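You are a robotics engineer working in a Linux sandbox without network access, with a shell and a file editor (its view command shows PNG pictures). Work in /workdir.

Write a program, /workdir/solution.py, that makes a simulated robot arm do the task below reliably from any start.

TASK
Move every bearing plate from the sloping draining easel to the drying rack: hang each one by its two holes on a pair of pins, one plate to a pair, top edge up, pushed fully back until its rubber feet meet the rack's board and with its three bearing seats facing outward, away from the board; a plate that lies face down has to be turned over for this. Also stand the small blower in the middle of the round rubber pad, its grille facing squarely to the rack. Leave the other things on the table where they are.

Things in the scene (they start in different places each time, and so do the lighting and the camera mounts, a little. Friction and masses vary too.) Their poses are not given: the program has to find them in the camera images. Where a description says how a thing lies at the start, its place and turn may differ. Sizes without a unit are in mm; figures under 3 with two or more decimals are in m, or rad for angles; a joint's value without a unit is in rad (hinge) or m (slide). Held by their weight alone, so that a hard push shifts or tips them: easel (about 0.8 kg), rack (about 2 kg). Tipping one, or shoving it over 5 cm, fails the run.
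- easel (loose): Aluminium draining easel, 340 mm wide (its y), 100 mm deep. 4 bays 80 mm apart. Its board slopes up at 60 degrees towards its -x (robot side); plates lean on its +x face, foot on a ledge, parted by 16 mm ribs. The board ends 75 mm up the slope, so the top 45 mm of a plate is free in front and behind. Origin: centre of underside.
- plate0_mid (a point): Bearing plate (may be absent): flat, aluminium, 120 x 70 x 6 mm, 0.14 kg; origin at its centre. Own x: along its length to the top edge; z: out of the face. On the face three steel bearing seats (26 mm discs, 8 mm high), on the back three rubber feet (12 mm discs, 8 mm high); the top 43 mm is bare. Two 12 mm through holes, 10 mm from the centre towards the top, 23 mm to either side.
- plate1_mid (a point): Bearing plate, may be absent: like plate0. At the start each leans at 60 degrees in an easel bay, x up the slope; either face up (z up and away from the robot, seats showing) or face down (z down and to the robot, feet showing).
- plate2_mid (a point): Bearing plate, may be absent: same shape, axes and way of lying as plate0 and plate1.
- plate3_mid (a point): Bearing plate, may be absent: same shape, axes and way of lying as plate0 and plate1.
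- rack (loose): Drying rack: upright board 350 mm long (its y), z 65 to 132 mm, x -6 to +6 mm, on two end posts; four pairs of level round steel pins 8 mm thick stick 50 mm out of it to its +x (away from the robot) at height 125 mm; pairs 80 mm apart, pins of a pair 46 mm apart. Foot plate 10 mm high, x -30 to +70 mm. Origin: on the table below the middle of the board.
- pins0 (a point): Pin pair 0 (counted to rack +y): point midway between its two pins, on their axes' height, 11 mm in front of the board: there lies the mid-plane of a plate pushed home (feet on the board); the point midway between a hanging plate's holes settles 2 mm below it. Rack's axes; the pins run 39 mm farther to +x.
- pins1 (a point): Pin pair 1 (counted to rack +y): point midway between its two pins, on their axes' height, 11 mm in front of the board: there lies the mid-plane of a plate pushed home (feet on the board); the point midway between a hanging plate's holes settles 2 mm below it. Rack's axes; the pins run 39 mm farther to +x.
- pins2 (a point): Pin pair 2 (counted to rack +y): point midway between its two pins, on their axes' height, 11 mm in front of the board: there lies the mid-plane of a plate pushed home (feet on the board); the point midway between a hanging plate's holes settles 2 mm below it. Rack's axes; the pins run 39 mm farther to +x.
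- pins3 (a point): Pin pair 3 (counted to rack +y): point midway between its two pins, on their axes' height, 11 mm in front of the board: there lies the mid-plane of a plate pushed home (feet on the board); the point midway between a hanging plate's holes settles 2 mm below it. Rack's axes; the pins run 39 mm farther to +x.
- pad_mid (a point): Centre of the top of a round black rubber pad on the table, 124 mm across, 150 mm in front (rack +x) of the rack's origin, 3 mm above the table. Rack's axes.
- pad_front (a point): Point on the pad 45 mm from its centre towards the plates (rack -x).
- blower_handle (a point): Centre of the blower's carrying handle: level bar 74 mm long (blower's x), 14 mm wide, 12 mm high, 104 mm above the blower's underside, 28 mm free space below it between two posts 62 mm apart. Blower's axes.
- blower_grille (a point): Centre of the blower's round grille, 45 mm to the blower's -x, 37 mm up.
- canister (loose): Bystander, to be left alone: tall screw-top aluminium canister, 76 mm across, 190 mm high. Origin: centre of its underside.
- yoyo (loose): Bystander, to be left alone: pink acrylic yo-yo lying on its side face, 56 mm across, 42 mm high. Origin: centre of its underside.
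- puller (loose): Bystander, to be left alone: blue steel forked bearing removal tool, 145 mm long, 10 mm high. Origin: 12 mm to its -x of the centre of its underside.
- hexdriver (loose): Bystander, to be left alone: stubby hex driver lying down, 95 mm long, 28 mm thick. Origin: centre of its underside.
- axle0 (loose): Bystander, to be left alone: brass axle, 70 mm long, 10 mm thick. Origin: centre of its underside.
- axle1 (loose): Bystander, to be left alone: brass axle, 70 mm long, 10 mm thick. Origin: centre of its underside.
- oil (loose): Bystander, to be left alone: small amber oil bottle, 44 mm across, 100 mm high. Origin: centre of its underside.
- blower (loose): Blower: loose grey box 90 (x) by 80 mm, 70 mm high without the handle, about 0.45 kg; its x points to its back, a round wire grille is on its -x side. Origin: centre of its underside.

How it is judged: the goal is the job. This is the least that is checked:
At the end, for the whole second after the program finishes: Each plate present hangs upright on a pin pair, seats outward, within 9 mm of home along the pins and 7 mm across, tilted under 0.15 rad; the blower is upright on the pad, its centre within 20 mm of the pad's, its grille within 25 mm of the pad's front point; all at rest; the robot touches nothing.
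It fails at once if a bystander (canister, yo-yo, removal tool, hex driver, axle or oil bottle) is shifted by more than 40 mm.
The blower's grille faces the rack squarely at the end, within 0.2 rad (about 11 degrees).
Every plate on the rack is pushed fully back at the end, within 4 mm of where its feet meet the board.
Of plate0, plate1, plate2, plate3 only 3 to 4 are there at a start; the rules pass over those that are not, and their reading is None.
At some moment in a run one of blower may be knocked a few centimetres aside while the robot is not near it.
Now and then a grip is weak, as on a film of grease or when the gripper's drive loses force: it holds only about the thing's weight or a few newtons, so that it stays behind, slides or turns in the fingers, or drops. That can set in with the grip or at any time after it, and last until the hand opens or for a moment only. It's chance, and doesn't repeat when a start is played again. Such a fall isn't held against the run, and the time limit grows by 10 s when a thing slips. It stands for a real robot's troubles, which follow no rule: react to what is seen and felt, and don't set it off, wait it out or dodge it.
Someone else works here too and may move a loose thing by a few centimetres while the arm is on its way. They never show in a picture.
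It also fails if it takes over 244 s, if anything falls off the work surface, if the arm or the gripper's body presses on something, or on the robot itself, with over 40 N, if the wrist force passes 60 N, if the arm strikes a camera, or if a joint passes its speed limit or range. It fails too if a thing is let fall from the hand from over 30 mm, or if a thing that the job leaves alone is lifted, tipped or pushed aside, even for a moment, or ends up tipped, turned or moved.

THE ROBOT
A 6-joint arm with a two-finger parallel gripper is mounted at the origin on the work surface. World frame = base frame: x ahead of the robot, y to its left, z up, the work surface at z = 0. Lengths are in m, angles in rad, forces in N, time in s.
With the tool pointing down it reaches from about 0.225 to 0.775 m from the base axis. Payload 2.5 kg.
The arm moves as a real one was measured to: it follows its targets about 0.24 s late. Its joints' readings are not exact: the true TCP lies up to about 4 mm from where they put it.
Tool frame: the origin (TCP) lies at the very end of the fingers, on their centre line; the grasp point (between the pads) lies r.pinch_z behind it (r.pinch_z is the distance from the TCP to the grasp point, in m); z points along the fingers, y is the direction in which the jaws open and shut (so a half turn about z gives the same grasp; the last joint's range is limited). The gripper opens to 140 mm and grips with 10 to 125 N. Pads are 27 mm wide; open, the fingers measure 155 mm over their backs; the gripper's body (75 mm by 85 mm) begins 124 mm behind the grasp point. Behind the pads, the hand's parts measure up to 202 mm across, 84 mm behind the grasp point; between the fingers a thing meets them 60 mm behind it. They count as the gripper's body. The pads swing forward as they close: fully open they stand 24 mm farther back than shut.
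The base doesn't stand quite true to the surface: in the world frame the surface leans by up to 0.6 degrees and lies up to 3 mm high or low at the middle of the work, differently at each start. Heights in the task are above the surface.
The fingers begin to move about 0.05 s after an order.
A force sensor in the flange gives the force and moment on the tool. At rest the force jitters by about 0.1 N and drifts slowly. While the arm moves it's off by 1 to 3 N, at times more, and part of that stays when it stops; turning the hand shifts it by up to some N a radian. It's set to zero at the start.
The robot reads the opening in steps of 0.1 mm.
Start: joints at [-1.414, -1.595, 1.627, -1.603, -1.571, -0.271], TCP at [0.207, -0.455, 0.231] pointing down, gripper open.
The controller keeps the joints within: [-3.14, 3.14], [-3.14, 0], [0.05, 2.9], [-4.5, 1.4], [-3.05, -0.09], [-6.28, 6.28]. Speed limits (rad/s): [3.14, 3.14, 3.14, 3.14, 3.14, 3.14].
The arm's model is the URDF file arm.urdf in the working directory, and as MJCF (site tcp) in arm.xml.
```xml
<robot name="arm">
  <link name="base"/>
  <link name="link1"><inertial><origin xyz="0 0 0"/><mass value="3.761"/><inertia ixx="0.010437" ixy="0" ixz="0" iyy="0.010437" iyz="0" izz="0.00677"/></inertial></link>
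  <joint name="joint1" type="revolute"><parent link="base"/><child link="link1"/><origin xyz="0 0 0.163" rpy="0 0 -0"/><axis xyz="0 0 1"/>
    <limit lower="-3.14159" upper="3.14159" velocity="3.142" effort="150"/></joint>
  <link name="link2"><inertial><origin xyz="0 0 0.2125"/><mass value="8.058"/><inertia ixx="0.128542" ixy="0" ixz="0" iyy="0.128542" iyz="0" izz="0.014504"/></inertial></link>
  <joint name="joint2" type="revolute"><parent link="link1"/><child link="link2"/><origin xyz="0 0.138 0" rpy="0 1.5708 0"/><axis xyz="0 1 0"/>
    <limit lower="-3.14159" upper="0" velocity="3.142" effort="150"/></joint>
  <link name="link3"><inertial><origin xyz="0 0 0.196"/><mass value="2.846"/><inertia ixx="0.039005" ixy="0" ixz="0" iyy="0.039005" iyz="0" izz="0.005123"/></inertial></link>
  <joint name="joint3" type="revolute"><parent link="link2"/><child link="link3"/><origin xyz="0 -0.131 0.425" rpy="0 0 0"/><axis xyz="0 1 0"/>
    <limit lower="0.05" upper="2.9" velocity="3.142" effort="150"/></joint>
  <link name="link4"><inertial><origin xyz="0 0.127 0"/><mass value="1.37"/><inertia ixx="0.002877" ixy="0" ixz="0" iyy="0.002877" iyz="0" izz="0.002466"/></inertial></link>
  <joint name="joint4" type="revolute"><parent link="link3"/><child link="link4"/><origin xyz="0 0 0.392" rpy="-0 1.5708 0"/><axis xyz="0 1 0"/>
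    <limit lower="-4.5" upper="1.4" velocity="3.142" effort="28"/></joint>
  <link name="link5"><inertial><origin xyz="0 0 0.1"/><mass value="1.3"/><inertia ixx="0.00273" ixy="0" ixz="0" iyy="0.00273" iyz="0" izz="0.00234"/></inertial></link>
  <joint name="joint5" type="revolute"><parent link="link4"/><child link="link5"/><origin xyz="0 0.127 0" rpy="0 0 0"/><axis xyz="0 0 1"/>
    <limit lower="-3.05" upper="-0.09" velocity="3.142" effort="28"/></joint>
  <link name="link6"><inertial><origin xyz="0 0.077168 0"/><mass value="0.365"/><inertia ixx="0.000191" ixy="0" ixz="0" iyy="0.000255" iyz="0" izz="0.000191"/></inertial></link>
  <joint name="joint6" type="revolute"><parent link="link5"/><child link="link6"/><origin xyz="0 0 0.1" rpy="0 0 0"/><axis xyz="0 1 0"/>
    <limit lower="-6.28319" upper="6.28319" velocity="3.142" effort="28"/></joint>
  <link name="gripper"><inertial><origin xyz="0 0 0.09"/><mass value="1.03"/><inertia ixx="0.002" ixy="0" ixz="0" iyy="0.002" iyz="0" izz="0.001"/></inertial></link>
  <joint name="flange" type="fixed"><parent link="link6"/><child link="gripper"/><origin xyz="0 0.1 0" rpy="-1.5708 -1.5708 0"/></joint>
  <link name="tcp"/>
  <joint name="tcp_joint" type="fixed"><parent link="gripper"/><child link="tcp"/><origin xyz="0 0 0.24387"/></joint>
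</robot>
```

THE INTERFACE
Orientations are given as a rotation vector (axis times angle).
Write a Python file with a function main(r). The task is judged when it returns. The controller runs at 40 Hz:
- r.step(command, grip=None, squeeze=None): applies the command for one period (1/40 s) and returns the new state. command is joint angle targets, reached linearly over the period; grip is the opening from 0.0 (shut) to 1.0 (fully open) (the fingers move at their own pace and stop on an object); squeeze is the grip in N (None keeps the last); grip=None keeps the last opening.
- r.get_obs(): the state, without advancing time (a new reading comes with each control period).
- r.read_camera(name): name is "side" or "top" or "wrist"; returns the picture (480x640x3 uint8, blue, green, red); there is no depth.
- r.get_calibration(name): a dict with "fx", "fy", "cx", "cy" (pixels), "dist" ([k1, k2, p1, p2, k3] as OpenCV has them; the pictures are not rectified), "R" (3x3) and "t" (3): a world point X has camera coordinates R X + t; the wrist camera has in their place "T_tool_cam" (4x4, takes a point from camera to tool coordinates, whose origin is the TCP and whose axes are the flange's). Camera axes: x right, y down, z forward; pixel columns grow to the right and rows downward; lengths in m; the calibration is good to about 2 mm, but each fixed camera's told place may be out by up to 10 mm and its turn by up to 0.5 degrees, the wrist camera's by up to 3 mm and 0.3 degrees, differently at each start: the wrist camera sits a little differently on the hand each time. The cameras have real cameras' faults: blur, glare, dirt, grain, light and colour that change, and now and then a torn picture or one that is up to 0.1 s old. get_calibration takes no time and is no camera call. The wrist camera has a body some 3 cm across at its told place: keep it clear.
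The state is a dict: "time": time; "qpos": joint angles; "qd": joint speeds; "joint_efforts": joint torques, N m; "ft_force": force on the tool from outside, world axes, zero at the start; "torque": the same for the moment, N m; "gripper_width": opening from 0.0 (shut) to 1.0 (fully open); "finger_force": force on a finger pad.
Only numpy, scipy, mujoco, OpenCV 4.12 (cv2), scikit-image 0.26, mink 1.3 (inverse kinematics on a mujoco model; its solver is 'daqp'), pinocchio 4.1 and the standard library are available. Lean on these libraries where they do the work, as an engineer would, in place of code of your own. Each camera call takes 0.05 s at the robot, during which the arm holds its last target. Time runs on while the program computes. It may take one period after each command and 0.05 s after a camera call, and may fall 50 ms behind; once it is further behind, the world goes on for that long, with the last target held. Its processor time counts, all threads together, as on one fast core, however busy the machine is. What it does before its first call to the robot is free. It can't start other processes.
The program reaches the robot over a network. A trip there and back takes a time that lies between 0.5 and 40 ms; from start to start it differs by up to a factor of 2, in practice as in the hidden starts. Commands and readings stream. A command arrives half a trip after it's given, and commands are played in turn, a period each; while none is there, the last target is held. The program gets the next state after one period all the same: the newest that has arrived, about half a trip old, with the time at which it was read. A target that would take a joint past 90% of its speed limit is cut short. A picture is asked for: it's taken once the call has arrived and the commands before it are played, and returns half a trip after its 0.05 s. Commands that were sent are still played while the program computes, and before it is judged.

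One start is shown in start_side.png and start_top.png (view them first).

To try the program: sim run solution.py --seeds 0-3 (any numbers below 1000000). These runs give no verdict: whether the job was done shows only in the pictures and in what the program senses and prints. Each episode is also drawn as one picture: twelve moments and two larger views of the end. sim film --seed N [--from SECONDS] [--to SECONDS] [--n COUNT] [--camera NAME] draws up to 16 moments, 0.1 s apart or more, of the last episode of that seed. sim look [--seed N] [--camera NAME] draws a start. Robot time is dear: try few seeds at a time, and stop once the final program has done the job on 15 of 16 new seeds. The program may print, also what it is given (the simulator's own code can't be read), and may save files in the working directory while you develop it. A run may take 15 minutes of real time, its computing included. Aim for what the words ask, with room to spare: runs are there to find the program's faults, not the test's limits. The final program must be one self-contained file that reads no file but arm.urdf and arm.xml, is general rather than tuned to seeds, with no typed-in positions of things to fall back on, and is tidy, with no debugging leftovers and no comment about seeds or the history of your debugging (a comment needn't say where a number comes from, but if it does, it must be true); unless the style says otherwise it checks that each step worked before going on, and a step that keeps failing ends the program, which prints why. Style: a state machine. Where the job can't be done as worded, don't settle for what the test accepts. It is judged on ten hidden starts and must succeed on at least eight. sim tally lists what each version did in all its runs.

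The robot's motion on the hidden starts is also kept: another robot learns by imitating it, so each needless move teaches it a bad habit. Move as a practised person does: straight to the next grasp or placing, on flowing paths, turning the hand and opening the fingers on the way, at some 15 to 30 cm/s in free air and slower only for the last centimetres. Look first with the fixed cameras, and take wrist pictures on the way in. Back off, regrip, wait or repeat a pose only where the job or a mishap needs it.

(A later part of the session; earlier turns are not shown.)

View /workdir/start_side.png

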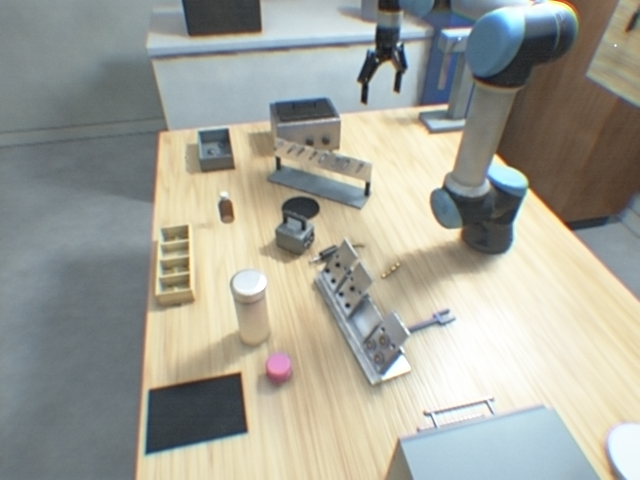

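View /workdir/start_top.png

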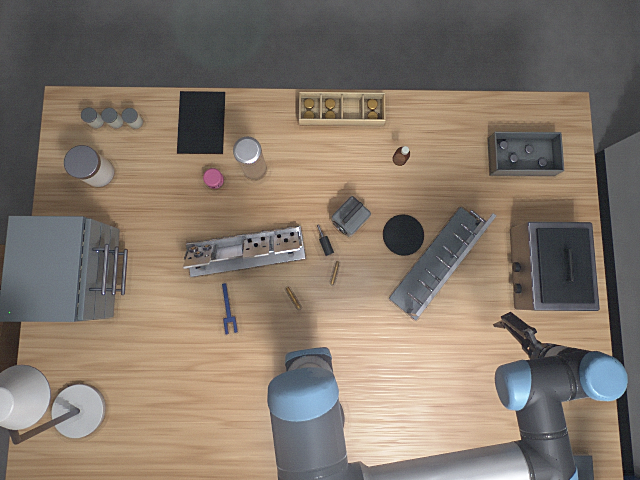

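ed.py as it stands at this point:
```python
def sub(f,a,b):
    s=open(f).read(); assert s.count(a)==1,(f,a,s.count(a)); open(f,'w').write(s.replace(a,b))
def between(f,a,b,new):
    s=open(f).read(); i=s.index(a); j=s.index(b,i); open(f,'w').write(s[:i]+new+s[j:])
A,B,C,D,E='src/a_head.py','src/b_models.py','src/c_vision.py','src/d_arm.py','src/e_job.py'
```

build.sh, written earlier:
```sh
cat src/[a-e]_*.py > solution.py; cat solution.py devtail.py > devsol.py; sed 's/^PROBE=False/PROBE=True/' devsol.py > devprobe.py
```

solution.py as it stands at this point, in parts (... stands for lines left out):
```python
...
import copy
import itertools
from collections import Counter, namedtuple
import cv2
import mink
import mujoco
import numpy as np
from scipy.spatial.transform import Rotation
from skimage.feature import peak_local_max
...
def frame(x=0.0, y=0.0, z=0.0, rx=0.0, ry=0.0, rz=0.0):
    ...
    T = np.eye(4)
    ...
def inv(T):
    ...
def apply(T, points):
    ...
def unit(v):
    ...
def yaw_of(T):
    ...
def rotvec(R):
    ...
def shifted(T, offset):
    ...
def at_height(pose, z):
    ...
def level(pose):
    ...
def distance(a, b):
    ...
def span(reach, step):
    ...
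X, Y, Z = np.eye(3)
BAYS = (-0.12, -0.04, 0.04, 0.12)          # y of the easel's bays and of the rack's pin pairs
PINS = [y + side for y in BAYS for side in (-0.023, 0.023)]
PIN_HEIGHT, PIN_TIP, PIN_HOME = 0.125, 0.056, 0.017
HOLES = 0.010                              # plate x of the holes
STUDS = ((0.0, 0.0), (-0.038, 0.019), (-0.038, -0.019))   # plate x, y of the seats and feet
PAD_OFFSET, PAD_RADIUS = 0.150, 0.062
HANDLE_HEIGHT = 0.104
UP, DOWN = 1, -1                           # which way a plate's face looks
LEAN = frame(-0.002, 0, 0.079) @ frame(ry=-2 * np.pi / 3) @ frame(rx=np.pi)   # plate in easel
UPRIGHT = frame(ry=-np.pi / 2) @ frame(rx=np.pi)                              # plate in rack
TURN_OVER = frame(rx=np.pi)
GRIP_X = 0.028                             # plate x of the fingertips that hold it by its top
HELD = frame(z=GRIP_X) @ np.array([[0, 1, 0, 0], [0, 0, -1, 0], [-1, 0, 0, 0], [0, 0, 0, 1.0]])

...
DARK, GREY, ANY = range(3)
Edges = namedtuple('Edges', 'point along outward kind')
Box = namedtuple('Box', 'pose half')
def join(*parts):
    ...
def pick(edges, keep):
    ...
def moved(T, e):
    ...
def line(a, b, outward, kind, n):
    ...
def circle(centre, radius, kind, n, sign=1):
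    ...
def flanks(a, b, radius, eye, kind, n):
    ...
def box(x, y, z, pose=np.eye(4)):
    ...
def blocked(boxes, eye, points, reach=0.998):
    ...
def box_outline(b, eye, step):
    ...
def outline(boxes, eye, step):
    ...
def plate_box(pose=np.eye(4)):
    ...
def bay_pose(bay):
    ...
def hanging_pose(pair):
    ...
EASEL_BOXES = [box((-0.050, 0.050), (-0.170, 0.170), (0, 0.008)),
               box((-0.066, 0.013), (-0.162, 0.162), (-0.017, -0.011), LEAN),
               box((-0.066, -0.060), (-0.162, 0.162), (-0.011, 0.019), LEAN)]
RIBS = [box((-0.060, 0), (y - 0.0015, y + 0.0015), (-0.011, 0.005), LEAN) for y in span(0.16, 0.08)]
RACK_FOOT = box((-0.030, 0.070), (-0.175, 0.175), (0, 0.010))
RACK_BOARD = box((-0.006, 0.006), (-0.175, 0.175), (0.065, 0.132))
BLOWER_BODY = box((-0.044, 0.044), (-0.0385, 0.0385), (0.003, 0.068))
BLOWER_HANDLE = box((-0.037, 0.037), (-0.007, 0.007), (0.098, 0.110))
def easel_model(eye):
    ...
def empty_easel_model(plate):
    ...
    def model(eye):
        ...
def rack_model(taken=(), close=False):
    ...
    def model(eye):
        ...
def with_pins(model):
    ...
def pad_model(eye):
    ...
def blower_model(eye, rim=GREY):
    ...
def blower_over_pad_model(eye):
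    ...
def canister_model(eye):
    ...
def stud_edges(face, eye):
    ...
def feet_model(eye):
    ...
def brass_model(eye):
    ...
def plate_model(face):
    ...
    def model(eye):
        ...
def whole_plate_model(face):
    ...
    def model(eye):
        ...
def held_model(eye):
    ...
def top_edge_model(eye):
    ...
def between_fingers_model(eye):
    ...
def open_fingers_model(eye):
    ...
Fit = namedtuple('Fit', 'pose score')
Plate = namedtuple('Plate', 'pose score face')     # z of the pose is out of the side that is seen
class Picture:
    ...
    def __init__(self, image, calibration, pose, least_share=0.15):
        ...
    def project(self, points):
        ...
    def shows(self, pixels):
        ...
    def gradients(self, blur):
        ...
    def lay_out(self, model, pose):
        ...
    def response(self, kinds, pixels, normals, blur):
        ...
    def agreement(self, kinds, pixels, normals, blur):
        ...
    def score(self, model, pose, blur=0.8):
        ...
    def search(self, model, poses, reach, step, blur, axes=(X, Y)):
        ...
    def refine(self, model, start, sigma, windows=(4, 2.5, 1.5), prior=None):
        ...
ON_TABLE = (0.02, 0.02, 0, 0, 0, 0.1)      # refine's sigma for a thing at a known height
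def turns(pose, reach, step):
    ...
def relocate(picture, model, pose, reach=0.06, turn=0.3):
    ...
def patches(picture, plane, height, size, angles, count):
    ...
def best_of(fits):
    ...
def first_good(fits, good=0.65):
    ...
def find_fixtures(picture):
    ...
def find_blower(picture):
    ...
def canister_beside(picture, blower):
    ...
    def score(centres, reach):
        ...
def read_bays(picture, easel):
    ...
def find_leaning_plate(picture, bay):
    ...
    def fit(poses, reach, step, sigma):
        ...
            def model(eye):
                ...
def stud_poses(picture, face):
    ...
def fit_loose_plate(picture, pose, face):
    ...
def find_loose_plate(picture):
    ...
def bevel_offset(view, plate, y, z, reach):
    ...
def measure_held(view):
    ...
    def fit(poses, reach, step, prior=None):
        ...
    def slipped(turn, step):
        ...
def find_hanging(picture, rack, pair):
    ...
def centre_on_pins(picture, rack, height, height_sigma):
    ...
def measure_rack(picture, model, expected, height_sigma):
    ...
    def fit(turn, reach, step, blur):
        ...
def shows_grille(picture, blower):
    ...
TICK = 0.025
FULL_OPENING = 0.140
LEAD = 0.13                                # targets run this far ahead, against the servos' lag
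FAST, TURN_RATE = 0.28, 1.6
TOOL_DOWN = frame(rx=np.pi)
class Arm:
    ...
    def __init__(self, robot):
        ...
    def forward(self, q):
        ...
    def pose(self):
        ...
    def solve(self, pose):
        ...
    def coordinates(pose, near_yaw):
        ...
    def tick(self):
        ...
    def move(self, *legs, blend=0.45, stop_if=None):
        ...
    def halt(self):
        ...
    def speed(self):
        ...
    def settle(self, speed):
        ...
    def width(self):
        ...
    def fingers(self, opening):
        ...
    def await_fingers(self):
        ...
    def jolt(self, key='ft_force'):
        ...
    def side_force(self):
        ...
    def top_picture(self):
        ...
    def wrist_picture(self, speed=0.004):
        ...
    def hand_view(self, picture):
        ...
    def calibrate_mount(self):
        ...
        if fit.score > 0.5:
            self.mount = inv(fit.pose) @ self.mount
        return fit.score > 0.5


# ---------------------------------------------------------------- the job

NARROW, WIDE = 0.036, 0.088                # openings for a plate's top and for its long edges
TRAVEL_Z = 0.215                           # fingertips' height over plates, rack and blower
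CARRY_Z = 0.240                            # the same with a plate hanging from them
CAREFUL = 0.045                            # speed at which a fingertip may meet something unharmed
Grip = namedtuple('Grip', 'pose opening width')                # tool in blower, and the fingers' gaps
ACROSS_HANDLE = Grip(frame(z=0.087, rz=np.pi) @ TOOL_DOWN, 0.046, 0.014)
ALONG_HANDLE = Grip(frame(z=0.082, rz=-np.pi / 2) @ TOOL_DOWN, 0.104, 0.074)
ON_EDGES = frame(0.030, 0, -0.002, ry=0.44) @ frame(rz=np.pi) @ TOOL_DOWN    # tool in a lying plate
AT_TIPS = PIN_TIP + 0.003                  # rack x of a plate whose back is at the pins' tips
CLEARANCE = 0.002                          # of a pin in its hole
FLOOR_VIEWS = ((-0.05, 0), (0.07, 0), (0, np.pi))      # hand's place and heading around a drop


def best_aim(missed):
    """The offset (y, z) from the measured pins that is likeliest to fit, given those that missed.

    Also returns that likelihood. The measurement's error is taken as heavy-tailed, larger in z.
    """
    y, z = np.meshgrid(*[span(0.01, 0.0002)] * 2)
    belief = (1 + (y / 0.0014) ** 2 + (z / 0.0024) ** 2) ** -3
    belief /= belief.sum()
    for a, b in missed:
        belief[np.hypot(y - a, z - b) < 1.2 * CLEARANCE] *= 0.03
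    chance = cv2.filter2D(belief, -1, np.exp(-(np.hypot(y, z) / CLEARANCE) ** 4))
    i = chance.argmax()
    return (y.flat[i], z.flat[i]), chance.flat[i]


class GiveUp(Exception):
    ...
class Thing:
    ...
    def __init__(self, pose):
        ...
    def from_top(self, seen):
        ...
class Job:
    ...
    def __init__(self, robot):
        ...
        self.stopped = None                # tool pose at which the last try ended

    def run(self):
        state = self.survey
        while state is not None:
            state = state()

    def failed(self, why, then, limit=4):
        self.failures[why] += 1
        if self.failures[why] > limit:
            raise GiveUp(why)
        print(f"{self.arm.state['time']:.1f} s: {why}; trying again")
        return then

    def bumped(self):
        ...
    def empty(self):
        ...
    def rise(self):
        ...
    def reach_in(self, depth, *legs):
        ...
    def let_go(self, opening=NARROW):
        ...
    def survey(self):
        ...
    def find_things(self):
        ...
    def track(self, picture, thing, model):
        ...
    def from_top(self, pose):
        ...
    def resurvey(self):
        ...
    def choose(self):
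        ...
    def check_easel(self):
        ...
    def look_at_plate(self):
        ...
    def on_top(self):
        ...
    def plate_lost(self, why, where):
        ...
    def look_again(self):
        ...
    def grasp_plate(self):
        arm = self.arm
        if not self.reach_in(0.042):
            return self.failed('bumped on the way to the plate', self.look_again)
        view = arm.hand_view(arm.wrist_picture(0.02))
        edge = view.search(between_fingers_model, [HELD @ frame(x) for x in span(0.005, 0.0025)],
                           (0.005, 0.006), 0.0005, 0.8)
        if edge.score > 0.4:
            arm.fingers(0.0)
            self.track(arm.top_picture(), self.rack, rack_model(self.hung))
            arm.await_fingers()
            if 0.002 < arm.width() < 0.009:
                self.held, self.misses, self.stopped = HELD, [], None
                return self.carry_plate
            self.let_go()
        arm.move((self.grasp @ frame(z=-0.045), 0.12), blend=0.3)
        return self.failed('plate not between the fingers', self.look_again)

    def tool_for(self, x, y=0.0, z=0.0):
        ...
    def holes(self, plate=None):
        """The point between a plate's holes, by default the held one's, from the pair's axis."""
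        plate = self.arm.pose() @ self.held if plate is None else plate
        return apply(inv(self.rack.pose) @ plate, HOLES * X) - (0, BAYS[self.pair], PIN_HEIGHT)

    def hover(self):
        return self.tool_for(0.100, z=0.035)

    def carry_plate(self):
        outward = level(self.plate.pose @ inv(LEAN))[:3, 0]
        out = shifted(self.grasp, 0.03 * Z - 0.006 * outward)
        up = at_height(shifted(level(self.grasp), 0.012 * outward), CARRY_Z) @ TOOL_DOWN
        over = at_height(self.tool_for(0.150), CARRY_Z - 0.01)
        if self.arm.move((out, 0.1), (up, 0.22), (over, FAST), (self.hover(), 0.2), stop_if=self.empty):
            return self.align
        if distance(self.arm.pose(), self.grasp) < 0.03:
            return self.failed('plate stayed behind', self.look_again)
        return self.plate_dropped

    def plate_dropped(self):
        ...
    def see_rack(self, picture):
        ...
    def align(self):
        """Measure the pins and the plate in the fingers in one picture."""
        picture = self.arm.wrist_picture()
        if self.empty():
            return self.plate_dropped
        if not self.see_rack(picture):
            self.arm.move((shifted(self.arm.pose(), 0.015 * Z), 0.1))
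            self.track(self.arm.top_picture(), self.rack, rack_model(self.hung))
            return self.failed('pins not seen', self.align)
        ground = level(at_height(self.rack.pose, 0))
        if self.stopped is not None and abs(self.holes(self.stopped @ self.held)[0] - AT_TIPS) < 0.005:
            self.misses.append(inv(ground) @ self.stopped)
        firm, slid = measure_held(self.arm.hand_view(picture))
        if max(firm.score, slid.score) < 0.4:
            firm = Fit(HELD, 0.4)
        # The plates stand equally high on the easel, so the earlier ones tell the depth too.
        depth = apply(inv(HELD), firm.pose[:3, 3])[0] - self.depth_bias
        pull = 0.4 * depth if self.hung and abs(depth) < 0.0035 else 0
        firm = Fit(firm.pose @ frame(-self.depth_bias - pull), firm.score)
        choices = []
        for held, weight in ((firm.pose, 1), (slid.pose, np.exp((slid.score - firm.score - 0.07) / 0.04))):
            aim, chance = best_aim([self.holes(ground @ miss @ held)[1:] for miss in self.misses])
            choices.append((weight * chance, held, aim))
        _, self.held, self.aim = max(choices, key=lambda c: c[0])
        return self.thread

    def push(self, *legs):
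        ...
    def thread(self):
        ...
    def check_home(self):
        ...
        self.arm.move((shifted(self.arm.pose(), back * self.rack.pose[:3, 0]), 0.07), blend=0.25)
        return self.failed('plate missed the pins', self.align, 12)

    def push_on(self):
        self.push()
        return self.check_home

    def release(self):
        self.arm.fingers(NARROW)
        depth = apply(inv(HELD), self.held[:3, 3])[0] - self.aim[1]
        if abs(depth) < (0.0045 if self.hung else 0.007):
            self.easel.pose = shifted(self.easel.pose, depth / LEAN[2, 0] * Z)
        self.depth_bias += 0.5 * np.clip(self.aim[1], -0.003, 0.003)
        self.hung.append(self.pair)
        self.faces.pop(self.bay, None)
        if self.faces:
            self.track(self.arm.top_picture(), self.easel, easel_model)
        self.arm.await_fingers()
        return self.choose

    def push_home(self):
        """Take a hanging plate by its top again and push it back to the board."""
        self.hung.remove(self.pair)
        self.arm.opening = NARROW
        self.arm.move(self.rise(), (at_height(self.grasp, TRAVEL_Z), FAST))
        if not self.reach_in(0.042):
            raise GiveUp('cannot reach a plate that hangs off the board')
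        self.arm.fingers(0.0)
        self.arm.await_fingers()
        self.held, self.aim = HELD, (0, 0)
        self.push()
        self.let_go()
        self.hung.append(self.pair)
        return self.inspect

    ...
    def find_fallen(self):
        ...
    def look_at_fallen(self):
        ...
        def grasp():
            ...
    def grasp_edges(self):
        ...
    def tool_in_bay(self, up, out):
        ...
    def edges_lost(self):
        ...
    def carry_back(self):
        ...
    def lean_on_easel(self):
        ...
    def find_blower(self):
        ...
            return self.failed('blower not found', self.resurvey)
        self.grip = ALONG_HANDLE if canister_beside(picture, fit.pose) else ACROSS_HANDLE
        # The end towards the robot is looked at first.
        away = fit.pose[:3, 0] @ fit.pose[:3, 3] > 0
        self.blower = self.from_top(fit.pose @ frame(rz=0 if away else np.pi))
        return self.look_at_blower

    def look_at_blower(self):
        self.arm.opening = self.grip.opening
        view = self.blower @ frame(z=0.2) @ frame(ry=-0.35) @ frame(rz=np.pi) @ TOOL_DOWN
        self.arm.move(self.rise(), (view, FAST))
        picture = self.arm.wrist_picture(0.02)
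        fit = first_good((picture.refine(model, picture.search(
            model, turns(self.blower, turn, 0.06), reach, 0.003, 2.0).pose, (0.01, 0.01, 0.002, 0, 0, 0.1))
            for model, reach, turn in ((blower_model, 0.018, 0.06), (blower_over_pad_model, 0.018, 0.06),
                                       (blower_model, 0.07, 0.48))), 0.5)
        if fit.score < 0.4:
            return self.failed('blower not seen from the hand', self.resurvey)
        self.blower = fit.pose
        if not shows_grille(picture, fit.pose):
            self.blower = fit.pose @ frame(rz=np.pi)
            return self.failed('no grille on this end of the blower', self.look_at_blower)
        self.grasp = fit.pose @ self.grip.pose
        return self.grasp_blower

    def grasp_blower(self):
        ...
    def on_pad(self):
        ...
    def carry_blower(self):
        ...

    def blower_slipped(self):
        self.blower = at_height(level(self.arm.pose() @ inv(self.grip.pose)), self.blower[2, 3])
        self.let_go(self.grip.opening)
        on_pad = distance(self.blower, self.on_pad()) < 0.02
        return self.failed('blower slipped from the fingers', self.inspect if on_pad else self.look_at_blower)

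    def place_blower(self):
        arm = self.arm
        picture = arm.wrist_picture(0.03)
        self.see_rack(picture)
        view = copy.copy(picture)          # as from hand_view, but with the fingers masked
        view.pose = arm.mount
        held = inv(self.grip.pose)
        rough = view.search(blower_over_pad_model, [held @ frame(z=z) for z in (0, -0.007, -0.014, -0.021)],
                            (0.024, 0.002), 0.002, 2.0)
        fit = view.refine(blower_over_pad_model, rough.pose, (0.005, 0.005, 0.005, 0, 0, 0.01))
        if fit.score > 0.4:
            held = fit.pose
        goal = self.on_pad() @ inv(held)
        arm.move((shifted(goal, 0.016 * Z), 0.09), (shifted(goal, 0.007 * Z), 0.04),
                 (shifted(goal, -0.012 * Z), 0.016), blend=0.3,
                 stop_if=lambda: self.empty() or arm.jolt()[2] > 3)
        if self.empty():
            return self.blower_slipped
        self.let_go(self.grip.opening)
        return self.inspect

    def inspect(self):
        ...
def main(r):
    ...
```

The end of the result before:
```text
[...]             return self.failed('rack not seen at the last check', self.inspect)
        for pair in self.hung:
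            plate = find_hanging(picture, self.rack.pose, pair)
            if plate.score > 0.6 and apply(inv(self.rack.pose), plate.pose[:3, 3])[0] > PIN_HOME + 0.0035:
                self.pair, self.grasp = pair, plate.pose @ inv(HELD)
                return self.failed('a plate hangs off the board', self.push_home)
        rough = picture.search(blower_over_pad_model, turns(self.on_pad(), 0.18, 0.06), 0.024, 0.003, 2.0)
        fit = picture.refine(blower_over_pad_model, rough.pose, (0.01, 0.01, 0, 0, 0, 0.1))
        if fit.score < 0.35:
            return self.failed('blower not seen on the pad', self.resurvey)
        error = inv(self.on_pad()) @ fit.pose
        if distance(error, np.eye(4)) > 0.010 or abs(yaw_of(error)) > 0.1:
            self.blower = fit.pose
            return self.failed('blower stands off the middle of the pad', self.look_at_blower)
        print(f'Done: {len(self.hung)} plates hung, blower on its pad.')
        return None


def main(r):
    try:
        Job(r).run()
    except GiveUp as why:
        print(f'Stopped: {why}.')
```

```bash
cd /workdir; python3 - <<'E'
from ed import *
sub(B,"HANDLE_HEIGHT = 0.104\n","")
between(E,"        edge = view.search(","            arm.fingers(0.0)",'''        seen = view.search(between_fingers_model, [HELD @ frame(x) for x in span(0.005, 0.0025)],
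                           (0.028, 0.006), 0.0007, 0.8)
        if seen.score > 0.38 and abs(seen.pose[0, 3]) < 0.007:
''')
between(E,"NARROW, WIDE","def best_aim",'''NARROW, WIDE = 0.036, 0.088                # openings for a plate's top and for its long edges
TRAVEL_Z = 0.215                           # fingertips' height over plates, rack and blower
CARRY_Z = 0.240                            # the same with a plate hanging from them
CAREFUL = 0.045                            # speed at which a fingertip may meet something unharmed
AT_TIPS = PIN_TIP + 0.003                  # rack x of a plate whose back is at the pins' tips
CLEARANCE = 0.002                          # of a pin in its hole
FLOOR_VIEWS = ((-0.05, 0), (0.07, 0), (0, np.pi))      # hand's place and heading around a drop
ON_EDGES = frame(0.030, 0, -0.002, ry=0.44) @ frame(rz=np.pi) @ TOOL_DOWN    # tool in a lying plate

# A grip on the blower: the tool's pose in it, the opening beforehand, and the width gripped.
Grip = namedtuple('Grip', 'pose opening width')
ACROSS_HANDLE = Grip(frame(z=0.087, rz=np.pi) @ TOOL_DOWN, 0.046, 0.014)
ALONG_HANDLE = Grip(frame(z=0.082, rz=-np.pi / 2) @ TOOL_DOWN, 0.104, 0.074)


''')
between(E,"        fit = first_good((picture.refine(model, picture.search(\n","        if fit.score < 0.4:\n            return self.failed('blower not seen from",'''
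        def match(model, reach, turn):
            rough = picture.search(model, turns(self.blower, turn, 0.06), reach, 0.003, 2.0)
            return picture.refine(model, rough.pose, (0.01, 0.01, 0.002, 0, 0, 0.1))
        tries = ((blower_model, 0.018, 0.06), (blower_over_pad_model, 0.018, 0.06),
                 (blower_model, 0.07, 0.48))
        fit = first_good((match(*a) for a in tries), 0.5)
''')
sub(E,'''        firm, slid = measure_held(self.arm.hand_view(picture))
''','''        self.choose_aim(*measure_held(self.arm.hand_view(picture)), ground)
        return self.thread

    def choose_aim(self, firm, slid, ground):
        """Decide how the plate sits in the fingers and where to aim, in view of the misses so far."""
''')
sub(E,'''key=lambda c: c[0])
        return self.thread
''','''key=lambda c: c[0])
''')
sub(E,'''    def release(self):
''','''    def release(self):
        """Let go; the aim that worked tells how high the next plate stands and how to aim it."""
''')
sub(E,"    def carry_plate(self):\n",'    def carry_plate(self):\n        """Lift the plate out and bring it upright, seats outward, in front of its pins."""\n')
sub(E,"    def place_blower(self):\n",'    def place_blower(self):\n        """Measure the pad and the blower in the fingers, then lower it until it stands."""\n')
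sub(E,"    def look_at_blower(self):\n",'    def look_at_blower(self):\n        """Look from a slant, which shows the near end as well as the handle."""\n')
sub(E,"    def failed(self, why, then, limit=4):\n",'    def failed(self, why, then, limit=4):\n        """Go on with the state then, unless this has gone wrong too often."""\n')
sub(E,"self.failures[why] > limit:\n            raise GiveUp(why)","self.failures[why] > limit:\n            raise GiveUp(f'{why}, {limit + 1} times')")
E
sh build.sh; wc -l solution.py; awk 'length>110' solution.py; grep -n -i -E "seed|debug|todo" solution.py; sim run solution.py --seeds 100-103
```

```text
1451 solution.py
seed 100: ran (54.78 s, 0.57 s of it while the program computed)
  peaks (forces smoothed over 0.04 s; joint_speed as a share of its limit): {'wrist_N': 18.47, 'joint_speed': 0.67}; upsets: ['blower knocked at 16.8 s']
  printed:
    Done: 4 plates hung, blower on its pad.
seed 101: ran (59.73 s, 0.88 s of it while the program computed)
  peaks (forces smoothed over 0.04 s; joint_speed as a share of its limit): {'wrist_N': 12.52, 'joint_speed': 0.69}; upsets: ['blower knocked at 28.0 s']
  printed:
    16.1 s: plate stayed behind; trying again
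    Done: 4 plates hung, blower on its pad.
seed 102: ran (42.0 s, 0.73 s of it while the program computed)
  peaks (forces smoothed over 0.04 s; joint_speed as a share of its limit): {'wrist_N': 20.06, 'joint_speed': 0.62}; upsets: ['rack was moved 26 mm at 8.0 s']
  printed:
    Done: 3 plates hung, blower on its pad.
seed 103: ran (58.8 s, 0.88 s of it while the program computed)
  peaks (forces smoothed over 0.04 s; joint_speed as a share of its limit): {'wrist_N': 21.38, 'joint_speed': 0.64}; upsets: ['rack was moved 18 mm at 8.2 s', 'blower knocked at 30.6 s']
  printed:
    Done: 4 plates hung, blower on its pad.
seed 100 drawn, picture: /workdir/pics/film_70_100.png
seed 101 drawn, picture: /workdir/pics/film_70_101.png
seed 102 drawn, picture: /workdir/pics/film_70_102.png
seed 103 drawn, picture: /workdir/pics/film_70_103.png
4 run
```

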